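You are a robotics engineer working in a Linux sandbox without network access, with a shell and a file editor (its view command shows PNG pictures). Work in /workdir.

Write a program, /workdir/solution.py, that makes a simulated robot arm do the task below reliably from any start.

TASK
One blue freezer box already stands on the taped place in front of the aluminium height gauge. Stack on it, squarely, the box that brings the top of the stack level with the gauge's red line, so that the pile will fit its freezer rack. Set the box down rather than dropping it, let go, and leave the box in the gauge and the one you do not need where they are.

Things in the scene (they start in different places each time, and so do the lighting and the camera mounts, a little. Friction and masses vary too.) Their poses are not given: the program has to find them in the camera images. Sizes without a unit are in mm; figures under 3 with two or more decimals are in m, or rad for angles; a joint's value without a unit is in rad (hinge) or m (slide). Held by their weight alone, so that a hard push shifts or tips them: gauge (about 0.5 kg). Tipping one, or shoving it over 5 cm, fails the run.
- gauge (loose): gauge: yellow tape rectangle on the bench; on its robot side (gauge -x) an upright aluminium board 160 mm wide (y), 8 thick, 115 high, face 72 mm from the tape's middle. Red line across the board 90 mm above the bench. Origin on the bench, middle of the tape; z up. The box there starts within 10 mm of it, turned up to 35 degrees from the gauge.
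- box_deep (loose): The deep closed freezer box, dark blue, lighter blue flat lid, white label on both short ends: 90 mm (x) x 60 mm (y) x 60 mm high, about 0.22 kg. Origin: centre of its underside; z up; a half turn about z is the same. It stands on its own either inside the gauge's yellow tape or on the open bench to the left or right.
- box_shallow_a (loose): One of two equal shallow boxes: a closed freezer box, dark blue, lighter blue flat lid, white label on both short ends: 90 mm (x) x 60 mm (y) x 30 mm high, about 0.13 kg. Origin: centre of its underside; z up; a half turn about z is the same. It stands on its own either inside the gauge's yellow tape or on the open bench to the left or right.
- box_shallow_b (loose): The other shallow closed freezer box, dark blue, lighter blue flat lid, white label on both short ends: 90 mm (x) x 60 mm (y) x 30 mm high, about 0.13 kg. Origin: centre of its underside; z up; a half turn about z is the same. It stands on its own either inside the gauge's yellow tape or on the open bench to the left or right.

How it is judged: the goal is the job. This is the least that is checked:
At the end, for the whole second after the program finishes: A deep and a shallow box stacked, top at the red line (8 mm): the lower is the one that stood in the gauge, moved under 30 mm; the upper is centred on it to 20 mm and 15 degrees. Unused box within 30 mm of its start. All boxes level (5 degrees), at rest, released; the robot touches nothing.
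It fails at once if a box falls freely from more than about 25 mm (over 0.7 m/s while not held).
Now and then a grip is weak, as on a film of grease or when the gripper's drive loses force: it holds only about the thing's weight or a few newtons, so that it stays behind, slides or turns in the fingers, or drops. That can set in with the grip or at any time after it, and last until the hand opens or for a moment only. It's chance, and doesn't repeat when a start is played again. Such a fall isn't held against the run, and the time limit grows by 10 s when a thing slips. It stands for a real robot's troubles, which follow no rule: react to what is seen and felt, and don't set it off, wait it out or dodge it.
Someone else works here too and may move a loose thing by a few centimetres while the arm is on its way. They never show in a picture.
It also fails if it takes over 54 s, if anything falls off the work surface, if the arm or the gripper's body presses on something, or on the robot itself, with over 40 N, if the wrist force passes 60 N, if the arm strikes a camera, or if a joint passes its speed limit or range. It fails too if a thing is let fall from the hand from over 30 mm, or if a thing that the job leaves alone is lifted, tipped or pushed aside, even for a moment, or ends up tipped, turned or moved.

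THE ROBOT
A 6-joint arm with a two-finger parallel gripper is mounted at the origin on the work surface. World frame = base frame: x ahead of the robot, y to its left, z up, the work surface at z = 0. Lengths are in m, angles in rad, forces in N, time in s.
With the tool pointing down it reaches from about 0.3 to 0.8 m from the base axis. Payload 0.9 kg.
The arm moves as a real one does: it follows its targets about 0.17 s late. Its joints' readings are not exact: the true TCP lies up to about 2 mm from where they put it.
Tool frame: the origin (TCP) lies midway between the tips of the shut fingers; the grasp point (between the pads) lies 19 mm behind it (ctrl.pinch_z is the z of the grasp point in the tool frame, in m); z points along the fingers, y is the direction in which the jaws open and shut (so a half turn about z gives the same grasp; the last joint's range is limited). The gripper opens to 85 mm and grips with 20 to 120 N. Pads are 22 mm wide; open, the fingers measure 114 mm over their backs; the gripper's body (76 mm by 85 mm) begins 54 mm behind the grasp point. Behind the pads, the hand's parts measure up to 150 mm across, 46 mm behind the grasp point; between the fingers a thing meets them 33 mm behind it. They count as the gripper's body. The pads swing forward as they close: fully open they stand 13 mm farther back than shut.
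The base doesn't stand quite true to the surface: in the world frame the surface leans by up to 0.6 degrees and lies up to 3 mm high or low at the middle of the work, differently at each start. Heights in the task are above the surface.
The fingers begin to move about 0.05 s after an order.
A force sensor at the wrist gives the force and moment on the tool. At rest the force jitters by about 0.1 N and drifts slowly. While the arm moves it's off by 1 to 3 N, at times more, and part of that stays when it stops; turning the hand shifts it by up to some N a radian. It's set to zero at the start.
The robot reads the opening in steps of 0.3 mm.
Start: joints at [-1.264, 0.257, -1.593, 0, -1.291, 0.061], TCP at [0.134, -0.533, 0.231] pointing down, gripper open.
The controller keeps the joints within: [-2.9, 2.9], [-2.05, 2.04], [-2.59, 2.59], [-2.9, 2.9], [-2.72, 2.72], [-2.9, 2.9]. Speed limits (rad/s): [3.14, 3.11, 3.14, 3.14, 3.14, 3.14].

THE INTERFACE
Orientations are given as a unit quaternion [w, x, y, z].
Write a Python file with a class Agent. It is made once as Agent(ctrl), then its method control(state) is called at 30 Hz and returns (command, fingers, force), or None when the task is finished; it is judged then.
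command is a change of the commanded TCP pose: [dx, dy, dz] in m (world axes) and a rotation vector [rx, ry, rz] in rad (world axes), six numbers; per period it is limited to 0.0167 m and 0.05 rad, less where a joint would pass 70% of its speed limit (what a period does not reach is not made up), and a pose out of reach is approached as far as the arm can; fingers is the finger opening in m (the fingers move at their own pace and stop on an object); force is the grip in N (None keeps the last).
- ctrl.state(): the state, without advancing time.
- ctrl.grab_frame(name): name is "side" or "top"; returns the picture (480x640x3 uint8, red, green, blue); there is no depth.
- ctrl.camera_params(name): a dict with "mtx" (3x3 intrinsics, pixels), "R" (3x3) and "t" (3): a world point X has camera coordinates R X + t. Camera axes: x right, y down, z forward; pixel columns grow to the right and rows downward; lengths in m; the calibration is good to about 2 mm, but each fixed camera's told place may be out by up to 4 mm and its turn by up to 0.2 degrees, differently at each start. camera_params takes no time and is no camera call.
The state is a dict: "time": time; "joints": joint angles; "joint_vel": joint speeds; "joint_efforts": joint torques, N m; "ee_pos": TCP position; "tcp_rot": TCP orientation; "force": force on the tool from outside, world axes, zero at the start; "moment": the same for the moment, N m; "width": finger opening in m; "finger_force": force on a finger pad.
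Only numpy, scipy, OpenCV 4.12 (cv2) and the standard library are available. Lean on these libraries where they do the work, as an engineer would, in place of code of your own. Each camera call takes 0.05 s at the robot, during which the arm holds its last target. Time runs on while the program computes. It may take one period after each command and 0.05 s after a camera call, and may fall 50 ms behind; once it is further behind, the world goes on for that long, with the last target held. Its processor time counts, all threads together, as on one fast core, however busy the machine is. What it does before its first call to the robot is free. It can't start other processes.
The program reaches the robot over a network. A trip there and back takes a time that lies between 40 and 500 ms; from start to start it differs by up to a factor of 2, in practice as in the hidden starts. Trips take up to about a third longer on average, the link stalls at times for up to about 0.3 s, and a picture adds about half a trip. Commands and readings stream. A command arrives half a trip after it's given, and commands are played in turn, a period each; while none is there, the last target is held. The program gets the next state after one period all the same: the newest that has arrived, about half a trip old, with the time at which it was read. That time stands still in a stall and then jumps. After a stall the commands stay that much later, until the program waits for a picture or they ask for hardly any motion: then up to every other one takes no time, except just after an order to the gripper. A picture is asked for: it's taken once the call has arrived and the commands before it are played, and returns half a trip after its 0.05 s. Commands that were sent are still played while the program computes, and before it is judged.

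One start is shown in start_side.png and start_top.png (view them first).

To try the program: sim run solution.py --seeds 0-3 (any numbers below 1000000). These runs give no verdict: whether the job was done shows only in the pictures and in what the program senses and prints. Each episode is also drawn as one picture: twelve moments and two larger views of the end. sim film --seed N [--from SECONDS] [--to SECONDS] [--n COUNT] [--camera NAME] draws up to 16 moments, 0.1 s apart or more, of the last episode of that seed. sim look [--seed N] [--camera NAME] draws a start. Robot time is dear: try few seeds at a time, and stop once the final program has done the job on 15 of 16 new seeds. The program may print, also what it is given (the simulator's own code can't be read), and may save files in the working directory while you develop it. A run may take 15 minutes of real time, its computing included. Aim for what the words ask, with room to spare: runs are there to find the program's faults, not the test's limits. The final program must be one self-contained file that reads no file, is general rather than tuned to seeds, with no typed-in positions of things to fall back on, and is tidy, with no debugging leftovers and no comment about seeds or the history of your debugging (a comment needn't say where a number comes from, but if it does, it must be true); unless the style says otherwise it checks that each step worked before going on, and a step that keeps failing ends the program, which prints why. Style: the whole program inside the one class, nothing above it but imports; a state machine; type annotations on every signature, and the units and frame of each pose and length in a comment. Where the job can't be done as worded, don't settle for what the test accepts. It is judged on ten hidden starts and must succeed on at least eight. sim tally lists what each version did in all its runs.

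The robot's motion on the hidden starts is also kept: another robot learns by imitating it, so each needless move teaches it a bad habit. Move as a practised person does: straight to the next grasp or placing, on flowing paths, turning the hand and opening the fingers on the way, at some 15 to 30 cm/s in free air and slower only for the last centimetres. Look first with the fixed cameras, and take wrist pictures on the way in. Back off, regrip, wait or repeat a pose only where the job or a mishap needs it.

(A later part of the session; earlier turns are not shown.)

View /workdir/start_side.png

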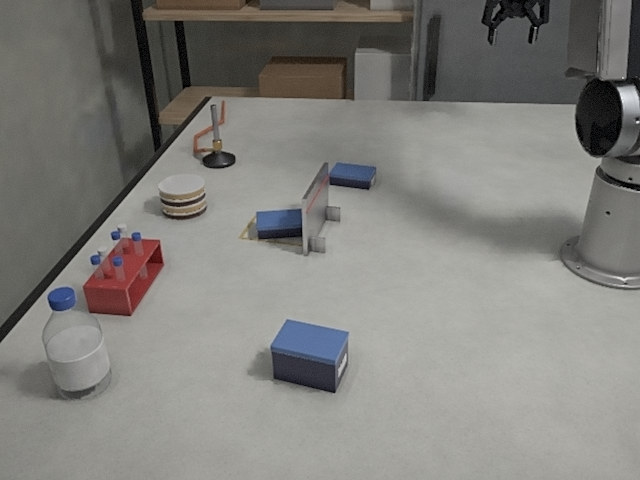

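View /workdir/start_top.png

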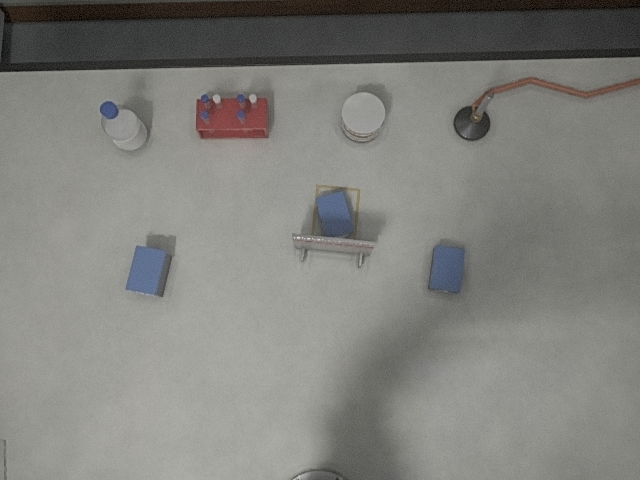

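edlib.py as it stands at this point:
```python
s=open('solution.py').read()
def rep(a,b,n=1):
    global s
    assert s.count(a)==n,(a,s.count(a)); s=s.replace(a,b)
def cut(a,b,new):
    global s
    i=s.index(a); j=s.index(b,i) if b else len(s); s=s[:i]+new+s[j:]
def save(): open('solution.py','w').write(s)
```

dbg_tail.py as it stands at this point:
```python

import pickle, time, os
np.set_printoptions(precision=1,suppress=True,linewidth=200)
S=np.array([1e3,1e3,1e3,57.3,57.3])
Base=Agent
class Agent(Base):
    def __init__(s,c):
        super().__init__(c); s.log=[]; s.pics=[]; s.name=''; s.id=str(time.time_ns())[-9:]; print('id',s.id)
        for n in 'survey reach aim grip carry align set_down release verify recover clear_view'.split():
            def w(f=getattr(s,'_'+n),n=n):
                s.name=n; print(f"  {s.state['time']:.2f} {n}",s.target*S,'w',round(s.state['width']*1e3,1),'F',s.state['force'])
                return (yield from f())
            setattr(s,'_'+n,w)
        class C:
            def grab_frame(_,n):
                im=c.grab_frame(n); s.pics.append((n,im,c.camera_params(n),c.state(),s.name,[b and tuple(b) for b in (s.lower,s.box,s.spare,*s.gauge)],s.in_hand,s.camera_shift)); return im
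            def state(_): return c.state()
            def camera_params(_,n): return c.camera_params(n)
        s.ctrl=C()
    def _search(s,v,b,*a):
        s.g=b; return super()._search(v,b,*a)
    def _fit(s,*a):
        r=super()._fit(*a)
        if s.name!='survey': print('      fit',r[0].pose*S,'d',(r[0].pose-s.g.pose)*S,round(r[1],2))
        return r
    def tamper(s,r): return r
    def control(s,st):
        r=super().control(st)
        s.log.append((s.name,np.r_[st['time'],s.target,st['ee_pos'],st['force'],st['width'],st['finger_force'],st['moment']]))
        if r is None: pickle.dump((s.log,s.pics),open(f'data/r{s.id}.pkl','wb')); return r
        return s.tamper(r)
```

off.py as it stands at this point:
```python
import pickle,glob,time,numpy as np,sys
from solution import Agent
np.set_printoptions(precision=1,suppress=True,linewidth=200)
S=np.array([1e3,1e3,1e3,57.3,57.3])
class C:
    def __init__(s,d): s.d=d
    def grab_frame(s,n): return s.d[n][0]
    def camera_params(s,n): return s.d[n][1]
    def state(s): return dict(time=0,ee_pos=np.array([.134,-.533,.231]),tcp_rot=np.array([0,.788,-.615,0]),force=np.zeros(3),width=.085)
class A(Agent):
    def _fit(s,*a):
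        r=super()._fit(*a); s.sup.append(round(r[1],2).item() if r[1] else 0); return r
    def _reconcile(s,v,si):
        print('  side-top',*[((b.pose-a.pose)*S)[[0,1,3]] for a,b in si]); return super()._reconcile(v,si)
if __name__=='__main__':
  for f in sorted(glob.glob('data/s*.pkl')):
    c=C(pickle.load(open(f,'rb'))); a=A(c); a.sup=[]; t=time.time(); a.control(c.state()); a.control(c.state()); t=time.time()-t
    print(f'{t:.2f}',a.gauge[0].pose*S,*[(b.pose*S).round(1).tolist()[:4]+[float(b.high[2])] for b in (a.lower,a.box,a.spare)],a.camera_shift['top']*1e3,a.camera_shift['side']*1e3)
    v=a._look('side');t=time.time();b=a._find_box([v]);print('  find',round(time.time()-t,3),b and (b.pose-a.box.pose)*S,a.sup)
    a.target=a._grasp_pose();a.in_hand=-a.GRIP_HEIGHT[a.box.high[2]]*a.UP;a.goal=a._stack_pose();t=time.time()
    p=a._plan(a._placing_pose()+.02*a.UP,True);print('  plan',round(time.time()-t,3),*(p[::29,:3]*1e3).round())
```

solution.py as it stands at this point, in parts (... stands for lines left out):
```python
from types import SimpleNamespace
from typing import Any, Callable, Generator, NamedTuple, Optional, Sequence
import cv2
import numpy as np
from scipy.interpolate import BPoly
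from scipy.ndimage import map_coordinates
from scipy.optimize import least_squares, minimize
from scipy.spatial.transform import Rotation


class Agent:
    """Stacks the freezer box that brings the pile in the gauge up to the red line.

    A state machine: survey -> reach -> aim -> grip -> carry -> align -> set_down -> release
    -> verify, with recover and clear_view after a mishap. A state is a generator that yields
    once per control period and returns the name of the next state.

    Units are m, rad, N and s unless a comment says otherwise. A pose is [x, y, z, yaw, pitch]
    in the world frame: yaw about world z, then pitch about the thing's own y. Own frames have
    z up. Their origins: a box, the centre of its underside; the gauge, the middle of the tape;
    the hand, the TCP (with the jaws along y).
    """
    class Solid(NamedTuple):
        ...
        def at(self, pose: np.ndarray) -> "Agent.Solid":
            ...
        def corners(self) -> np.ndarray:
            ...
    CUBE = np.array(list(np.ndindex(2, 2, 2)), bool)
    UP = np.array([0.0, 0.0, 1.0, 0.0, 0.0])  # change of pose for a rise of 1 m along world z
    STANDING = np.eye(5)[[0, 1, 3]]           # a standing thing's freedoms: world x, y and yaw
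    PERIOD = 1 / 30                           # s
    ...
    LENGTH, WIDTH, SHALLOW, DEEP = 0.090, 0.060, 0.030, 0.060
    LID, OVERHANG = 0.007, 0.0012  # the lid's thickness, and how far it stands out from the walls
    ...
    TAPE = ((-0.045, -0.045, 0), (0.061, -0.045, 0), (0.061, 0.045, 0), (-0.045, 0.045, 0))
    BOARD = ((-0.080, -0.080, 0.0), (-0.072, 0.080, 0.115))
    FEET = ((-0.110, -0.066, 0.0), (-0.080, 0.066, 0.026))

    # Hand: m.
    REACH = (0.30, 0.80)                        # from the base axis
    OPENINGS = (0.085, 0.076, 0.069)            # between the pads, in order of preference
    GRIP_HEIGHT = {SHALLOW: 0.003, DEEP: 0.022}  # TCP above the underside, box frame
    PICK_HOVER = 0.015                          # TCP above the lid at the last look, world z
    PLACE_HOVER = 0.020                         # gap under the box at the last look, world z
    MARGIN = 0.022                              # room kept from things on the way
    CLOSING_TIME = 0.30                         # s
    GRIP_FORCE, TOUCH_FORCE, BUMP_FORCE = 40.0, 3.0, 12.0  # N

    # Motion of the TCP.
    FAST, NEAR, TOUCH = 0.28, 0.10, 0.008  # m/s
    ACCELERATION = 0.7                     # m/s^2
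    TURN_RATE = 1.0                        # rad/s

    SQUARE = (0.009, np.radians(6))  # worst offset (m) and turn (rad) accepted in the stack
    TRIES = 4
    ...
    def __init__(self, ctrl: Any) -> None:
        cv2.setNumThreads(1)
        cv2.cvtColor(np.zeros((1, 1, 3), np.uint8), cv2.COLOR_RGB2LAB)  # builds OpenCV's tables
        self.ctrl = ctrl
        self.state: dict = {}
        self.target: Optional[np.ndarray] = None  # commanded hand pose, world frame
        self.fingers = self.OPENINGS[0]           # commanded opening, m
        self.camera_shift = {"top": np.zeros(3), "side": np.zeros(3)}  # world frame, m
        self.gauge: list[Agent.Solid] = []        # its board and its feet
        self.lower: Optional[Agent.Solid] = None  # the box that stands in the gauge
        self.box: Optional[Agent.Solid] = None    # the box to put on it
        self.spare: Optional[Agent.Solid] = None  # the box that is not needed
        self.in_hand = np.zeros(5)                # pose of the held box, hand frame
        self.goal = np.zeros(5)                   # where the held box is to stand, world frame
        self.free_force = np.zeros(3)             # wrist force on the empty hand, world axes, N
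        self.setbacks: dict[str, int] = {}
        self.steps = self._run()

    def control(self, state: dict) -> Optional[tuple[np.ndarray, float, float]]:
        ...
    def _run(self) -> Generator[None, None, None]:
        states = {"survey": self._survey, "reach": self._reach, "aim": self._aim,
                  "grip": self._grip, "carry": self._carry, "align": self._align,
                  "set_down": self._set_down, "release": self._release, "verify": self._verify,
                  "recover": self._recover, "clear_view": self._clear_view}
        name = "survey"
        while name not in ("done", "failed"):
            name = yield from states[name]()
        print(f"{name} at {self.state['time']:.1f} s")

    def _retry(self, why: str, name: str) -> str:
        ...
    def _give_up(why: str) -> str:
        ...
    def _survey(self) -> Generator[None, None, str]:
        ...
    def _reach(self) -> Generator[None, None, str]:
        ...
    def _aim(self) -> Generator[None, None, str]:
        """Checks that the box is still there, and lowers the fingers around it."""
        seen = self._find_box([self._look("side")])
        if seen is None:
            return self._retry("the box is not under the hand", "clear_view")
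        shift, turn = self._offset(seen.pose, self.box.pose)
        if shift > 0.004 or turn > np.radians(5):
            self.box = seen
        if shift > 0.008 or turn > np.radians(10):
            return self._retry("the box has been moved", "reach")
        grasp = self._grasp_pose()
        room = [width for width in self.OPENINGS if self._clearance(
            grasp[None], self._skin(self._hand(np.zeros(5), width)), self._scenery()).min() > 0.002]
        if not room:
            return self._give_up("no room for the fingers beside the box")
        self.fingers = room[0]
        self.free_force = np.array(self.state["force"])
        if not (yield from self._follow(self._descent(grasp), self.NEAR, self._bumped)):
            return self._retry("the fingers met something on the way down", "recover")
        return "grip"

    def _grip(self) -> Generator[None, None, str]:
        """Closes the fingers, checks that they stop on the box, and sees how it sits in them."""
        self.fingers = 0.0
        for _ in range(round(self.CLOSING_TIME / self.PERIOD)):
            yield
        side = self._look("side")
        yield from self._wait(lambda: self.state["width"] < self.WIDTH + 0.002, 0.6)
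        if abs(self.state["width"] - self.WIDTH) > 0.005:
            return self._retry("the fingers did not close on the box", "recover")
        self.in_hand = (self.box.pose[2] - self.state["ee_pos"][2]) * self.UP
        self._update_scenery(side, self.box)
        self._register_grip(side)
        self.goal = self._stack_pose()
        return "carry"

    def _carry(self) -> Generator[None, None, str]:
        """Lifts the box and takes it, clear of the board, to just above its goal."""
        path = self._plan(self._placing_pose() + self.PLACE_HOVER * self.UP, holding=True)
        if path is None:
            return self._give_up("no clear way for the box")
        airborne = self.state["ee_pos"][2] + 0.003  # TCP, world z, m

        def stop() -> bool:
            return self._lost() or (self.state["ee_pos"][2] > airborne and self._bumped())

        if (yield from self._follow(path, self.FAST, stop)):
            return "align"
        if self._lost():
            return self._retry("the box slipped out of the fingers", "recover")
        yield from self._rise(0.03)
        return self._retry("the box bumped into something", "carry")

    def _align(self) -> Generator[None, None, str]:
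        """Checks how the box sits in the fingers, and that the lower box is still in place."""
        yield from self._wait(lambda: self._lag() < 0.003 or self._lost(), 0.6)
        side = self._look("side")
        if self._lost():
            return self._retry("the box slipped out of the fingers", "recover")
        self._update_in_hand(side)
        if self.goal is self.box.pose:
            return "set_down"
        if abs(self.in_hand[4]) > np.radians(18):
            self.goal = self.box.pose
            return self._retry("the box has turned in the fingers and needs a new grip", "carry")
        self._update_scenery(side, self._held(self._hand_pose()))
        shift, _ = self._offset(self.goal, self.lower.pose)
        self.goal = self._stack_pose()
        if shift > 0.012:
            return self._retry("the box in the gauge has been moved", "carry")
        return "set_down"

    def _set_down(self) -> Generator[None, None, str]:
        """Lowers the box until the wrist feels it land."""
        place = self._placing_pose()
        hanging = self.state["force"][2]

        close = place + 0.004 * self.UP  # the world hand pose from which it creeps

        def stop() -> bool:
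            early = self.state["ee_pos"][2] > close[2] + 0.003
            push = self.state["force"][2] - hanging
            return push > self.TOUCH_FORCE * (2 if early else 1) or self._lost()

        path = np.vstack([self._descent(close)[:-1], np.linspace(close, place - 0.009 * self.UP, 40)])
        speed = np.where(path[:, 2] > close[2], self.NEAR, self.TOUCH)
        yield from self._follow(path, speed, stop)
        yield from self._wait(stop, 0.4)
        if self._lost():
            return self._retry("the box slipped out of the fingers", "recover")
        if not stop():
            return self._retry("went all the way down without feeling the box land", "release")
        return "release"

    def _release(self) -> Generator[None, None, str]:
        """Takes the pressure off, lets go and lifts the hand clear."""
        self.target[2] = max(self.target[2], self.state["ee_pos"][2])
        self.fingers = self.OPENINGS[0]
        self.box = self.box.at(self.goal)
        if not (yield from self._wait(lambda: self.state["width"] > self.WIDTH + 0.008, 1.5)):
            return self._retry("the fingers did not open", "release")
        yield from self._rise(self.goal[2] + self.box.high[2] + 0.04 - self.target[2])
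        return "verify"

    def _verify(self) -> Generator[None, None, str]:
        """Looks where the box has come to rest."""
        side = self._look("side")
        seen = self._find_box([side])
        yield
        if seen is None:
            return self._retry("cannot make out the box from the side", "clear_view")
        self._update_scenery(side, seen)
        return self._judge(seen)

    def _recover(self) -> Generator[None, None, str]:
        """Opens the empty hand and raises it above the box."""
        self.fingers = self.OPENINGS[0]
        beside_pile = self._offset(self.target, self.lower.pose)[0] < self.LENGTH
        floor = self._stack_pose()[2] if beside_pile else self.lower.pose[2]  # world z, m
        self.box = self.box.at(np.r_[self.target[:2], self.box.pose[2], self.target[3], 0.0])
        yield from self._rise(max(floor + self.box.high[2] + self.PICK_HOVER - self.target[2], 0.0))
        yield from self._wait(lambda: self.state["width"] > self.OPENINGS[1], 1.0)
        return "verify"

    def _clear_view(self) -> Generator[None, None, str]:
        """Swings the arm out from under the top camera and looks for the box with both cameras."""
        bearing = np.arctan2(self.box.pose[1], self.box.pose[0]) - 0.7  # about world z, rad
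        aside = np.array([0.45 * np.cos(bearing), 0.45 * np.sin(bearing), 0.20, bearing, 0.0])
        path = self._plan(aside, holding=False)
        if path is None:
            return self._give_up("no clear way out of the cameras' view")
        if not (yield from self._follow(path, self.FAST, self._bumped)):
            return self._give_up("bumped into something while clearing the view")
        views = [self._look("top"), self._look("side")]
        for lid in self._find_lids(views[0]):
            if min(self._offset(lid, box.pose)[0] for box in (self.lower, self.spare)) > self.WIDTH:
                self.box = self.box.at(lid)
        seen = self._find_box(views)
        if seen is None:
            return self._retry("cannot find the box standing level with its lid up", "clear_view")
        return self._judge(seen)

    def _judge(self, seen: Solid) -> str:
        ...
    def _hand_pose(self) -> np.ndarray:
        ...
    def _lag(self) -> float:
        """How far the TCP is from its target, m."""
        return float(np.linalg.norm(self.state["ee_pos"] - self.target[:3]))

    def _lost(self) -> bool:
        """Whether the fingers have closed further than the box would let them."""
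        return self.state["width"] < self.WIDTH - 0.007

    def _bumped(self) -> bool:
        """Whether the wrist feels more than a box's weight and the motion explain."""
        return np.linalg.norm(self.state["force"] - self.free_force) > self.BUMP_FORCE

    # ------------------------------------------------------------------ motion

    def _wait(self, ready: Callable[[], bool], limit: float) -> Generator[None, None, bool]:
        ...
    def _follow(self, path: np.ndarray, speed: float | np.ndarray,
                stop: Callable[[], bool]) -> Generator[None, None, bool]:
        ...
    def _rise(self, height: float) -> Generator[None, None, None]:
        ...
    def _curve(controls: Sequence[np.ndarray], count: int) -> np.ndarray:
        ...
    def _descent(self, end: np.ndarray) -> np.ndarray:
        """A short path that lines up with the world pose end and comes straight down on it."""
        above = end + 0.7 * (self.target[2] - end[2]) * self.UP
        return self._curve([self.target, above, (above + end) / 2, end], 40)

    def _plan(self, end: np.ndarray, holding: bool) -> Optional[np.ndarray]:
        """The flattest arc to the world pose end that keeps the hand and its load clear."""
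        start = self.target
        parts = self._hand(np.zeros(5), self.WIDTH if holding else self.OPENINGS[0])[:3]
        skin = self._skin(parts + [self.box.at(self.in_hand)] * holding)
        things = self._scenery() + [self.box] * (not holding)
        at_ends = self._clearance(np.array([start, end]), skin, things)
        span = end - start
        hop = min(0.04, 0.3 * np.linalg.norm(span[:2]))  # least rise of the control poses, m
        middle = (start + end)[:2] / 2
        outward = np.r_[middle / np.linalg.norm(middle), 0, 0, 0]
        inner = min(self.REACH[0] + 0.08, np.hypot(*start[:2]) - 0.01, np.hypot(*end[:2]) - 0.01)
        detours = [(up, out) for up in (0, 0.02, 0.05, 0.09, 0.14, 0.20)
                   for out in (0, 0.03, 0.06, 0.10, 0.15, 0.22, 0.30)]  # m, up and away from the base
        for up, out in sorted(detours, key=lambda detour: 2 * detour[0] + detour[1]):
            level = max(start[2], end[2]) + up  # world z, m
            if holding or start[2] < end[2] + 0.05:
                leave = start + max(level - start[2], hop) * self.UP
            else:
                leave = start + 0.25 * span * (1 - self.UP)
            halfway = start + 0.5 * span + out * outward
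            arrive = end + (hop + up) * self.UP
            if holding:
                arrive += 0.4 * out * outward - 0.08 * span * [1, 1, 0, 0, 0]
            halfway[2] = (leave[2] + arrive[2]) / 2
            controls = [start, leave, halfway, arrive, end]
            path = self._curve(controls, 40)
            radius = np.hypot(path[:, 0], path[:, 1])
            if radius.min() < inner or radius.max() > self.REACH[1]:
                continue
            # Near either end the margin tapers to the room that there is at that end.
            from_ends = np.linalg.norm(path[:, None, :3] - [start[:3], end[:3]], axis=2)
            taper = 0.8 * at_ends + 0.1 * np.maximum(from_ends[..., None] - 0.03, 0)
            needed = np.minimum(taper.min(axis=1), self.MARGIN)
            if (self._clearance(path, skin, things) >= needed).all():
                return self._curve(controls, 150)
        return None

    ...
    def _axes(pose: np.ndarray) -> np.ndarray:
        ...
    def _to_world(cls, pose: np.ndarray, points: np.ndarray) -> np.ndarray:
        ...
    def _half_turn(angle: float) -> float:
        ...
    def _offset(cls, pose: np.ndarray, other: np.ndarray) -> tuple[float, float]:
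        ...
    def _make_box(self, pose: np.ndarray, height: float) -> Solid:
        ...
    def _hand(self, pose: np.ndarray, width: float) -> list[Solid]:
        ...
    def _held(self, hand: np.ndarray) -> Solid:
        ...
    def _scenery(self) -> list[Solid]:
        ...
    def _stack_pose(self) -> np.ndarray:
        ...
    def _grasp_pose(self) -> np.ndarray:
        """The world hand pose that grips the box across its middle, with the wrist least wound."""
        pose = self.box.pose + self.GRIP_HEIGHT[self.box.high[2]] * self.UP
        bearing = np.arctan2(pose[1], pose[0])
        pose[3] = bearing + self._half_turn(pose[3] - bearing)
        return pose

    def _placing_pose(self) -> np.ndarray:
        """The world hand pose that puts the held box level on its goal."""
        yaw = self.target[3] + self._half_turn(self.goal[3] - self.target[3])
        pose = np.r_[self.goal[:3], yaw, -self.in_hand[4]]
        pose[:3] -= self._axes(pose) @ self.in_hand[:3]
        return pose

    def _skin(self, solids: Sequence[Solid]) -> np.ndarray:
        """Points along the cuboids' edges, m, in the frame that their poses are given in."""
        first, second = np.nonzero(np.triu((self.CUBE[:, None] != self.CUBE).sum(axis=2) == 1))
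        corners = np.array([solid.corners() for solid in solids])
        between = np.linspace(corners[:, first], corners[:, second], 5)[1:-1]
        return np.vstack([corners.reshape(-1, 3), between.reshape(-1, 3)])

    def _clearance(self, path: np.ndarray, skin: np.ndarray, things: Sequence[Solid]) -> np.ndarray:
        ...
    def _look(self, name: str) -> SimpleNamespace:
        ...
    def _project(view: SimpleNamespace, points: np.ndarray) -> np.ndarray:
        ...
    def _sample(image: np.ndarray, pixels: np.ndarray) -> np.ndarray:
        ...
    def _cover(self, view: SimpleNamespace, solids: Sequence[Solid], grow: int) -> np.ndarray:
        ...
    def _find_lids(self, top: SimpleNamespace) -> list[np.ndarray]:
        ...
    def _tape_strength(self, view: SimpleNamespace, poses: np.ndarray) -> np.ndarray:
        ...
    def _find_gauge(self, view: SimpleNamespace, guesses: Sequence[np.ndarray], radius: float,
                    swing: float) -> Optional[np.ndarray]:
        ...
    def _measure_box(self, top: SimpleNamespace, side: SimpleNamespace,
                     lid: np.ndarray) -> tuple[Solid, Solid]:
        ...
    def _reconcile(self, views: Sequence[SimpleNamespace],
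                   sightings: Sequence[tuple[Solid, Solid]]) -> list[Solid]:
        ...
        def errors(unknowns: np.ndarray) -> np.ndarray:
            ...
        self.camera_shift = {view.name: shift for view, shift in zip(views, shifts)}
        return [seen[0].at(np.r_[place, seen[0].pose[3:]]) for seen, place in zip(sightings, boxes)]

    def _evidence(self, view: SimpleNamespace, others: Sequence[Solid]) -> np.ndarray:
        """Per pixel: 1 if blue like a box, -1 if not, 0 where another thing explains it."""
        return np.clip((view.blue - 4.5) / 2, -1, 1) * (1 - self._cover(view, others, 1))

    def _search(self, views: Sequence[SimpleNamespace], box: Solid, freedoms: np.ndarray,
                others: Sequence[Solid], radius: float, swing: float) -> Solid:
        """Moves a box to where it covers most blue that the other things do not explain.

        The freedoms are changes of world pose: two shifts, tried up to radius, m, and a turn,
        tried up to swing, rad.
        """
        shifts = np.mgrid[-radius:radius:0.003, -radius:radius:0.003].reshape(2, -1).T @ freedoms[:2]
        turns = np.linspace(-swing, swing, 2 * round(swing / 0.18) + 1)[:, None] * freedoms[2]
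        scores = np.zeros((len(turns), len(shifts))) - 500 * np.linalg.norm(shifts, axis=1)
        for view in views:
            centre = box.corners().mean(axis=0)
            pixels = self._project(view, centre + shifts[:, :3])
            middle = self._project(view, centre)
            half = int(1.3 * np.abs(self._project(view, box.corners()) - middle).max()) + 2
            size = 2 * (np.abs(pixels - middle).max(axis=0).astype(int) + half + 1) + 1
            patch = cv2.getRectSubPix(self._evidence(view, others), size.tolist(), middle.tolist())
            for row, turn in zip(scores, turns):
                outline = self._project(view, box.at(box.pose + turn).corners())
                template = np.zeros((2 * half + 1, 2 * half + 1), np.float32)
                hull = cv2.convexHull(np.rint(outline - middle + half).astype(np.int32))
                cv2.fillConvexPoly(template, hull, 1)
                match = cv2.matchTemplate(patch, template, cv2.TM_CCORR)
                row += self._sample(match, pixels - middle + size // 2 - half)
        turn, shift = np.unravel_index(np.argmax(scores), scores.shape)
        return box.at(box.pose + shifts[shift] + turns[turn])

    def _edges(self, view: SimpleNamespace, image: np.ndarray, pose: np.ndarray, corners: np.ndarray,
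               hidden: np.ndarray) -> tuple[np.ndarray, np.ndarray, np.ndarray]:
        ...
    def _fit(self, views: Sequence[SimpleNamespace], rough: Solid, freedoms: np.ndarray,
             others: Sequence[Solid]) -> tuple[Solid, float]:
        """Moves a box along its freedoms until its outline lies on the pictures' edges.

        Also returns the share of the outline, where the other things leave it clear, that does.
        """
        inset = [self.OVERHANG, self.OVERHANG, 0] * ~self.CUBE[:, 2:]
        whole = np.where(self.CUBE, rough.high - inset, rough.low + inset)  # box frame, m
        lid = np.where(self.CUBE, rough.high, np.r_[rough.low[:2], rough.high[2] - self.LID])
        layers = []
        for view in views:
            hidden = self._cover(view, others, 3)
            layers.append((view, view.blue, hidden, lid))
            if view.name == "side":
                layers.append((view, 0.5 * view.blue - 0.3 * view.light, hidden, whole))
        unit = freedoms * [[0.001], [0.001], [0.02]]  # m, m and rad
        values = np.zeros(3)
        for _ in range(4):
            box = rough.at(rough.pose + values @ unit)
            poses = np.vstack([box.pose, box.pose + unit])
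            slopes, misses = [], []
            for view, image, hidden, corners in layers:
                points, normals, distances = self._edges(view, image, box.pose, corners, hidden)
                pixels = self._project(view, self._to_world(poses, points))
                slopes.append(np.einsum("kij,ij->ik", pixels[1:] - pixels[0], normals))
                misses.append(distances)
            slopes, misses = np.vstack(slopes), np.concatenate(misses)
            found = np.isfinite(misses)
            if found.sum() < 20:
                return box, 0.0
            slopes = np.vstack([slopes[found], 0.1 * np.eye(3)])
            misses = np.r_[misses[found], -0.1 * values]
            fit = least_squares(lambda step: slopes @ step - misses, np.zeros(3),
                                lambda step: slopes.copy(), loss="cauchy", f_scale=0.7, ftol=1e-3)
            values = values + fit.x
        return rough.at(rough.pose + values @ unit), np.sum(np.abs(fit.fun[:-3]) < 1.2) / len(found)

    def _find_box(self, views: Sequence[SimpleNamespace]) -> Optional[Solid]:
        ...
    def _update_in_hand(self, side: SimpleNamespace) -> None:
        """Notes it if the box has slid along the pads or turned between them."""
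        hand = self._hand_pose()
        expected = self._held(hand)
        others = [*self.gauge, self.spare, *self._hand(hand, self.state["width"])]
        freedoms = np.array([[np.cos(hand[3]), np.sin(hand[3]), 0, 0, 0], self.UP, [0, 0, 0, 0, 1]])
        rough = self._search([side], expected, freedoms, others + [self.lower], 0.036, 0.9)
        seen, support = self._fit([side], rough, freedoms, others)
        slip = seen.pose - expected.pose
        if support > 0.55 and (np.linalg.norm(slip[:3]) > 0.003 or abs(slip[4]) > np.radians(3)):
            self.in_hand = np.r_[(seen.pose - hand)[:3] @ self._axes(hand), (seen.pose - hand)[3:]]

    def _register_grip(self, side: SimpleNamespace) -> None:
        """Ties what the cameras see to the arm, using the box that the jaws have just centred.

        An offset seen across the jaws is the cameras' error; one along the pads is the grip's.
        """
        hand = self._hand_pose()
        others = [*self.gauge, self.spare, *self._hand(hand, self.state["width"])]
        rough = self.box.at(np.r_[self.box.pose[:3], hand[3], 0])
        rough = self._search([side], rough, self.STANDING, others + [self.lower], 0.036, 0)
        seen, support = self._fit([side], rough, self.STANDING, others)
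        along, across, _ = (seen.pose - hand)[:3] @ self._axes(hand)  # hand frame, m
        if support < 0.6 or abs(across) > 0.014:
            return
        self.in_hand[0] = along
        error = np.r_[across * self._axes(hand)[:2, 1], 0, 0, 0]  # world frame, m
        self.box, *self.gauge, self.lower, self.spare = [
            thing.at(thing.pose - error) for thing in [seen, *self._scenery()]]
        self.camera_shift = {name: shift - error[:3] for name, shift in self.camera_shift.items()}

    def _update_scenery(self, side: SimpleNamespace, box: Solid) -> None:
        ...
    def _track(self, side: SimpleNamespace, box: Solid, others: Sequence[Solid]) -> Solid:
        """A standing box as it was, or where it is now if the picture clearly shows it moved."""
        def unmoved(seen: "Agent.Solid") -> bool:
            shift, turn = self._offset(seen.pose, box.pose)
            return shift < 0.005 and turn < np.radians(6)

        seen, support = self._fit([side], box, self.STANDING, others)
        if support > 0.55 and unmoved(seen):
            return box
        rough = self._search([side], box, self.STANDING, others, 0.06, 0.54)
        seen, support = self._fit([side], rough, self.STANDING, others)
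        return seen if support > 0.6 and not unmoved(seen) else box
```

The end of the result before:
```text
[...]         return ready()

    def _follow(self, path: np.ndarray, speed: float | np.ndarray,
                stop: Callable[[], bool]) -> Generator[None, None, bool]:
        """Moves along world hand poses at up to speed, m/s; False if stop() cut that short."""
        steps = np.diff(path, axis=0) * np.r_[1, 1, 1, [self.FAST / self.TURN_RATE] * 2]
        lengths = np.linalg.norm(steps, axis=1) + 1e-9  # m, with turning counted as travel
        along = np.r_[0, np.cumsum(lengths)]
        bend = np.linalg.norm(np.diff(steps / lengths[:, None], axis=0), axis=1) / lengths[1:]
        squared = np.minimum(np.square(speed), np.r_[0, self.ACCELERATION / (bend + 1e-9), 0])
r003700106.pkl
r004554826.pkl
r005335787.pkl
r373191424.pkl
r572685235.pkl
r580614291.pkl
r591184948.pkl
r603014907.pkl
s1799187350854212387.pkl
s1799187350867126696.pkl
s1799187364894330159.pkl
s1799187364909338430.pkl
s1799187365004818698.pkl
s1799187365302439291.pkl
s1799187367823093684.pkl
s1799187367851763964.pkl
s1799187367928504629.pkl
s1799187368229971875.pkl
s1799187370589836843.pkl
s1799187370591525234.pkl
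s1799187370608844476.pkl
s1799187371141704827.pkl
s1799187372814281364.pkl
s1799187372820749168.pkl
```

```bash
cd /workdir; cat > ed3.py <<'E'
from edlib import *
rep("""-> verify, with recover and clear_view after a mishap. A state is a generator that yields
    once per control period and returns the name of the next state.""","""-> verify, with regrip, steady, recover and clear_view after a mishap. A state is a generator
    that yields once per control period and returns the name of the next state.""")
rep("""                  "recover": self._recover, "clear_view": self._clear_view}""","""                  "regrip": self._regrip, "steady": self._steady, "recover": self._recover,
                  "clear_view": self._clear_view}""")
rep("40.0, 3.0, 12.0","25.0, 3.0, 12.0")
rep("    PLACE_HOVER = 0.020                         # gap under the box at the last look, world z\n","    PLACE_HOVER = 0.018                         # least gap under the box at the last look, world z\n")
rep("    CLOSING_TIME =","    TILT = np.radians(18)                       # the most it leans to keep a box level, rad\n    CLOSING_TIME =")
rep("""        self.goal = np.zeros(5)                   # where the held box is to stand, world frame
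""","""        self.grip_width = self.WIDTH              # opening when the hold was last checked, m
        self.rest: Optional[np.ndarray] = None    # world pose to put it down at for a new grip
""")
rep("""        self.free_force = np.array(self.state["force"])
""","""        if not (yield from self._wait(lambda: self.state["width"] > self.fingers - 0.004, 1.5)):
            return self._retry("the fingers did not open", "aim")
        self.free_force = np.array(self.state["force"])
""")
rep("""        self._register_grip(side)
        self.goal = self._stack_pose()
""","""        self._register_grip(side)
        self.grip_width, self.rest = self.state["width"], None
""")
rep("""self.WIDTH + 0.002, 0.6)
""","""self.WIDTH + 0.002, 0.6)
        yield from self._wait(lambda: not self._weak(), 3 * self.PERIOD)
""")
cut("    def _carry(","    def _verify(",'''    def _carry(self) -> Generator[None, None, str]:
        """Lifts the box and takes it, clear of the board, to just above its goal."""
        path = self._plan(self._hover_pose(), holding=True)
        if path is None:
            return self._give_up("no clear way for the box")
        airborne = self.state["ee_pos"][2] + 0.003  # TCP, world z, m

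        def stop() -> bool:
            return self._slipping() or (self.state["ee_pos"][2] > airborne and self._bumped())

        if (yield from self._follow(path, self.FAST, stop)):
            return "align"
        if self._lost():
            return self._retry("the box slipped out of the fingers", "recover")
        if np.linalg.norm((self._held(self.target).pose - self.box.pose)[:3]) < 0.015:
            return self._retry("the grip is too weak to lift the box", "regrip")
        if self._bumped():
            yield from self._rise(0.03)
            return self._retry("the box bumped into something", "steady")
        return self._retry("the grip gave way", "steady")

    def _align(self) -> Generator[None, None, str]:
        """Checks how the box sits in the fingers, and that the lower box is still in place."""
        goal = self._goal()
        if not (yield from self._check_hold()):
            return self._retry("the box slipped out of the fingers", "recover")
        if self.rest is None and abs(self.in_hand[4]) > self.TILT:
            self.rest = self._resting_pose()
            return self._retry("the box has turned in the fingers and needs a new grip", "carry")
        if self._offset(goal, self._goal())[0] > 0.012:
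            return self._retry("the box in the gauge has been moved", "carry")
        return "set_down"

    def _set_down(self) -> Generator[None, None, str]:
        """Lowers the box until the wrist feels it land."""
        place = self._placing_pose()
        close = place + 0.004 * self.UP   # the world hand pose from which it creeps
        hanging = self.state["force"][2]  # world z, N
        firm = not self._weak()

        def low() -> bool:
            return self.state["ee_pos"][2] < close[2] + 0.003

        def landed() -> bool:
            return self.state["force"][2] - hanging > self.TOUCH_FORCE * (1 if low() else 2)

        def stop() -> bool:
            return landed() or self._lost() or (firm and self._slipping())

        approach, creep = self._descent(close), np.linspace(close, place - 0.009 * self.UP, 40)
        speed = np.repeat([self.NEAR, self.TOUCH], [len(approach) - 1, len(creep)])
        if (yield from self._follow(np.vstack([approach[:-1], creep]), speed, stop)):
            return self._retry("went all the way down without feeling the box land", "release")
        if self._lost():
            return self._retry("the box slipped out of the fingers", "recover")
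        if landed():
            return "release"
        yield from self._rise(max(self.state["ee_pos"][2] - self.target[2], 0.0))
        return self._retry("the grip gave way", "align")

    def _release(self) -> Generator[None, None, str]:
        """Takes the pressure off, lets go and lifts the hand clear."""
        self.target[2] += np.clip(self.state["ee_pos"][2] - self.target[2], 0, 0.012)
        self.fingers = self.OPENINGS[0]
        self.box = self.box.at(self._goal())
        if not (yield from self._wait(lambda: self.state["width"] > self.WIDTH + 0.004, 1.5)):
            return self._retry("the fingers did not open", "release")
        yield from self._rise(self.box.pose[2] + self.box.high[2] + 0.04 - self.target[2])
        return "verify"

''')
cut("    def _recover(","    def _clear_view(",'''    def _regrip(self) -> Generator[None, None, str]:
        """Lets go of a box that has not yet left its place, ready to close on it afresh."""
        self.fingers = self.OPENINGS[-1]
        yield from self._rise(self._grasp_pose()[2] - self.target[2])
        if not (yield from self._wait(lambda: self.state["width"] > self.fingers - 0.002, 1.5)):
            return self._retry("the fingers did not open", "regrip")
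        return "grip"

    def _steady(self) -> Generator[None, None, str]:
        """After a slip in the air: goes on if the hold is sound, else puts the box down first."""
        if not (yield from self._check_hold()):
            return self._retry("the box slipped out of the fingers", "recover")
        if self._weak() or abs(self.in_hand[4]) > self.TILT:
            self.rest = self._resting_pose()
        if abs(self.in_hand[4]) < self.TILT and self._offset(self.target, self.lower.pose)[0] < 0.05:
            self.rest = None
        return "carry"

    def _recover(self) -> Generator[None, None, str]:
        """Opens the empty hand and raises it above the box."""
        self.fingers = self.OPENINGS[0]
        hand = self._hand_pose()
        self.box = self.box.at(np.r_[hand[:2], self.box.pose[2], hand[3], 0.0])
        beside_pile = self._offset(self.target, self.lower.pose)[0] < self.LENGTH
        floor = self._stack_pose()[2] if beside_pile else self.lower.pose[2]  # world z, m
        yield from self._rise(max(floor + self.box.high[2] + self.PICK_HOVER - self.target[2], 0.0))
        yield from self._wait(lambda: self._lag() < 0.01, 0.6)
        return "verify"

''')
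rep("self.box.pose[0]) - 0.7","self.box.pose[0]) - 0.55"); rep("0.20, bearing","0.18, bearing")
rep('''    def _bumped(self)''','''    def _weak(self) -> bool:
        """Whether the pads press far less than they were told to."""
        return self.state["finger_force"] < 0.65 * self.GRIP_FORCE

    def _slipping(self) -> bool:
        """Whether the hold is giving way; a weak one will do for putting the box down to rest."""
        narrowed = self.state["width"] < self.grip_width - 0.0015
        return narrowed or (self._weak() and self.rest is None and not self.known_weak)

    def _check_hold(self) -> Generator[None, None, bool]:
        """Looks at the held box and its surroundings; tells whether it is still held."""
        yield from self._wait(lambda: self._lag() < 0.005 or self._lost(), 0.6)
        side = self._look("side")
        if self._lost():
            return False
        self.grip_width, self.known_weak = self.state["width"], self._weak()
        self._update_in_hand(side)
        self._update_scenery(side, self._held(self._hand_pose()))
        return True

    def _bumped(self)''')
rep('''"""Whether the hold is giving way; a weak one will do for putting the box down to rest."""''','''"""Whether the hold has got worse since it was last checked."""''')
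rep("self._weak() and self.rest is None and not","self._weak() and not")
rep("        firm = not self._weak()\n",""); rep("landed() or self._lost() or (firm and self._slipping())","landed() or self._slipping()")
rep('self.grip_width, self.rest = self.state["width"], None','self.grip_width, self.known_weak, self.rest = self.state["width"], False, None')
rep("        self.rest: Optional","        self.known_weak = False                   # whether the grip was weak then\n        self.rest: Optional")
rep("""        if self._weak() or abs(self.in_hand[4]) > self.TILT:
            self.rest = self._resting_pose()
        if abs(self.in_hand[4]) < self.TILT and self._offset(self.target, self.lower.pose)[0] < 0.05:
            self.rest = None
""","""        over_pile = self._offset(self.target, self.lower.pose)[0] < self.WIDTH
        if (self.known_weak and not over_pile) or abs(self.in_hand[4]) > self.TILT:
            self.rest = self._resting_pose()
""")
rep("above = end + 0.7 * (self.target[2] - end[2]) * self.UP","above = end + max(0.7 * (self.target[2] - end[2]), 0.003) * self.UP")
rep("            controls = [start, leave, halfway, arrive, end]\n","            controls = [start, *[leave] * (2 if holding else 1), halfway, arrive, end]\n")
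cut("    def _placing_pose(","    def _skin(",'''    def _goal(self) -> np.ndarray:
        """The world pose at which the held box is to stand next."""
        return self._stack_pose() if self.rest is None else self.rest

    def _resting_pose(self) -> np.ndarray:
        """The nearest world pose back along the way where the box and open fingers have room."""
        yaw = self.box.pose[3] + self._half_turn(self.target[3] - self.box.pose[3])
        poses = np.linspace(np.r_[self.target[:2], self.box.pose[2], yaw, 0], self.box.pose, 25)
        skin = self._skin([self.box.at(np.zeros(5)), *self._hand(np.zeros(5), self.OPENINGS[0])])
        free = self._clearance(poses, skin, self._scenery()).min(axis=1) > self.MARGIN
        return poses[np.argmax(free)] if free.any() else self.box.pose

    def _placing_pose(self) -> np.ndarray:
        """The world hand pose at which the held box, as level as may be, touches its goal."""
        goal = self._goal()
        yaw = self.target[3] + self._half_turn(goal[3] - self.target[3])
        pose = np.r_[goal[:3], yaw, np.clip(-self.in_hand[4], -self.TILT, self.TILT)]
        held = self._held(pose)
        pose[:3] += goal[:3] - np.r_[held.pose[:2], held.corners()[:, 2].min()]
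        return pose

    def _hover_pose(self) -> np.ndarray:
        """The world hand pose for the last look: even a box that has slid touches nothing there."""
        overlap = self.box.high[2] + self.in_hand[2] - 0.002  # how far the box can slide down, m
        pose = self._placing_pose() + max(overlap, self.PLACE_HOVER) * self.UP
        board = self.gauge[0]
        room = self._clearance(pose[None], self._skin([self.box.at(self.in_hand)]), [board]).min()
        pose[:3] += max(self.MARGIN - room, 0) * self._axes(board.pose)[:, 0]
        return pose

''')
rep("np.clip((view.blue - 4.5) / 2, -1, 1)","np.clip((view.blue - 3.5) / 3, -0.6, 1)")
rep("Per pixel: 1 if blue like a box, -1 if not,","Per pixel: positive if blue like a box, negative if not,")
rep("< 1.2) / len(found)","< 1.2) / max(len(found), 60)")
cut("        rough = self._search([side], expected, freedoms","    def _register_grip",'''        seen, support = self._fit([side], expected, freedoms, others)
        if support < 0.85:
            lowered = expected.at(expected.pose - 0.012 * self.UP)
            for swing in (0, 0.9):
                rough = self._search([side], lowered, freedoms, others + [self.lower], 0.03, swing)
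                rival, rival_support = self._fit([side], rough, freedoms, others)
                if rival_support > support + 0.08 and rival.pose[2] < hand[2] + 0.008:
                    seen, support = rival, rival_support
        slip = seen.pose - expected.pose
        if support > 0.6 and (np.linalg.norm(slip[:3]) > 0.0045 or slip[2] < -0.0025
                              or abs(slip[4]) > np.radians(4)):
            self.in_hand = np.r_[(seen.pose - hand)[:3] @ self._axes(hand), (seen.pose - hand)[3:]]

''')
rep("""        seen, support = self._fit([side], rough, self.STANDING, others)
        return seen if support > 0.6 and not unmoved(seen) else box""","""        seen, support = max((seen, support), self._fit([side], rough, self.STANDING, others),
                            key=lambda fit: fit[1])
        return seen if support > 0.7 and not unmoved(seen) else box""")
save()
E
python3 ed3.py; sed -i 's/verify recover clear_view/verify regrip steady recover clear_view/' dbg_tail.py
python3 - <<'E'
s=open('/workdir/dbg_tail.py').read()
i=s.index("    def _search");j=s.index("    def tamper")
s=s[:i]+'''    def _fit(s,*a):
        r=super()._fit(*a); s.sup=getattr(s,'sup',[])+[float(round(r[1],2))]; return r
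    def _update_in_hand(s,v):
        s.sup=[];a=s.in_hand.copy(); super()._update_in_hand(v); print('      in_hand',a*S,s.in_hand*S,s.sup)
    def _find_box(s,v):
        s.sup=[];r=super()._find_box(v); print('      find',r and (r.pose-s.box.pose)*S,s.sup); return r
    def _track(s,v,b,o):
        s.sup=[];r=super()._track(v,b,o)
        if r is not b: print('      TRACK MOVED',(r.pose-b.pose)*S,s.sup)
        return r
'''+s[j:]
open('/workdir/dbg_tail.py','w').write(s)
E
cat solution.py dbg_tail.py > dbg.py
cat > replay.py <<'E'
import pickle,glob,numpy as np,time,sys
from dbg import Agent,S
for f in sorted(glob.glob('data/r*.pkl')):
    print(f)
    for n,im,c,st,name,sol,ih,sh in pickle.load(open(f,'rb'))[1][2:]:
        class C:
            grab_frame=lambda s,n:im; camera_params=lambda s,n:c; state=lambda s:st
        a=Agent(C()); a.lower,a.box,a.spare,*a.gauge=[a.Solid(*x) for x in sol]; a.in_hand=ih; a.camera_shift=sh; v=a._look(n); t=time.time()
        if name in('align','steady'): a._update_in_hand(v); a._update_scenery(v,a._held(a._hand_pose())); print('        t',round(time.time()-t,3))
        elif name in('aim','verify'):
            b=a._find_box([v])
            if b:
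                g=np.mgrid[-.035:.035:6j,-.02:.02:4j,b.high[2]:b.high[2]:1j].reshape(3,-1).T
                print('        lid blue',np.percentile(a._sample(v.blue,a._project(v,a._to_world(b.pose,g))),70))
E
OMP_NUM_THREADS=1 python3 replay.py; python3 off.py | grep -c giving
```

```text
data/r003700106.pkl
id 843977899
      find [-0.3 -0.1  0.  -0.1  0. ] [1.0]
        lid blue 32.032364
id 864558554
      in_hand [ -0.  -0. -22.  -0.  -0.] [ -0.  -0. -22.  -0.  -0.] [0.83, 0.83, 0.83]
        t 0.035
id 902229101
      find [0.2 2.2 0.  0.3 0. ] [1.0]
        lid blue 28.0
data/r004554826.pkl
id 928142060
      find [-0.1 -0.2  0.  -0.2  0. ] [0.99]
        lid blue 29.401438
id 960664593
      in_hand [ -0.  -0. -22.  -0.  -0.] [ -0.  -0. -22.  -0.  -0.] [0.75, 0.72, 0.72]
        t 0.038
id 000315451
      find [ 2.2  0.3  0.  -1.   0. ] [0.99]
        lid blue 26.0
data/r005335787.pkl
id 026016500
      find [-0.3  1.1  0.   0.5  0. ] [0.99]
        lid blue 22.492153
id 046375804
      in_hand [-0. -0. -3. -0. -0.] [ 0.3  0.  -8.   0.   0.8] [0.74, 0.74, 0.74]
        t 0.036
id 083671921
      find [-0.9  7.7  0.   0.8  0. ] [0.91]
        lid blue 28.502205
data/r373191424.pkl
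id 109928700
      find [ 0.5 -0.4  0.  -0.5  0. ] [0.97]
        lid blue 25.871777
id 131810865
id 133380106
      in_hand [  0.5  -0.  -23.3  -0.   -0. ] [  0.5  -0.  -23.3  -0.   -0. ] [0.65, 0.6, 0.6]
        t 0.039
id 173805305
      find [1.1 1.  0.  1.3 0. ] [0.84]
        lid blue 26.0
data/r572685235.pkl
id 200200604
      find [-0.2  0.8  0.   0.7  0. ] [1.0]
        lid blue 22.790638
id 225113052
id 226775543
      in_hand [-0.3 -0.  -4.5 -0.  -0. ] [-0.3 -0.  -4.5 -0.  -0. ] [0.75, 0.76, 0.76]
        t 0.042
id 270324894
      find [0.  0.9 0.  1.3 0. ] [0.99]
        lid blue 28.578932
data/r580614291.pkl
id 312071864
      find [ 1.4 -0.5  0.   1.9  0. ] [1.0]
        lid blue 21.124851
id 332975239
id 334320750
      in_hand [ 1.4 -0.  -4.1 -0.  -0. ] [ 1.4 -0.  -4.1 -0.  -0. ] [0.63, 0.63, 0.63]
        t 0.038
id 373565038
      in_hand [  8.7  -0.   20.8   0.  -35.4] [  8.7  -0.   20.8   0.  -35.4] [0.52, 0.52, 0.52]
        t 0.041
id 416436179
      find [-1.1 -1.6  0.   1.3  0. ] [1.0]
        lid blue 20.747444
id 436998534
      find [-0.1  0.4  0.  -0.2  0. ] [1.0]
        lid blue 20.005587
id 456972698
id 458319799
      find None [0.42]
id 480947795
id 482331406
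id 483647047
      find [ 1.3 -1.   0.   1.   0. ] [1.0]
        lid blue 21.152685
id 506408783
id 507748364
      in_hand [ 0.9 -0.  -4.3 -0.  -0. ] [ 0.9 -0.  -4.3 -0.  -0. ] [0.65, 0.65, 0.65]
        t 0.037
id 546050302
      find [-1.   2.2  0.   1.   0. ] [0.98]
        lid blue 22.000446
data/r591184948.pkl
id 574091942
      find [-0.1  0.9  0.   0.4  0. ] [0.84]
        lid blue 28.0
id 595067497
id 596694868
      in_hand [  0.1  -0.  -23.1  -0.   -0. ] [  0.1  -0.  -23.1  -0.   -0. ] [0.7, 0.68, 0.68]
        t 0.041
id 638951588
      find [ 0.1  2.5  0.  -1.7  0. ] [0.96]
        lid blue 29.001537
data/r603014907.pkl
id 666498268
      find [ 0.  -0.3  0.   0.   0. ] [1.0]
        lid blue 32.0
id 700892412
id 702372103
      in_hand [  0.   -0.  -23.1  -0.   -0. ] [-16.2   0.  -42.7   0.    2.2] [0.0, 0.93, 0.93]
        t 0.039
id 743628603
      find [ 2.5  0.1  0.  -0.3  0. ] [0.99]
        lid blue 29.058987
0
```

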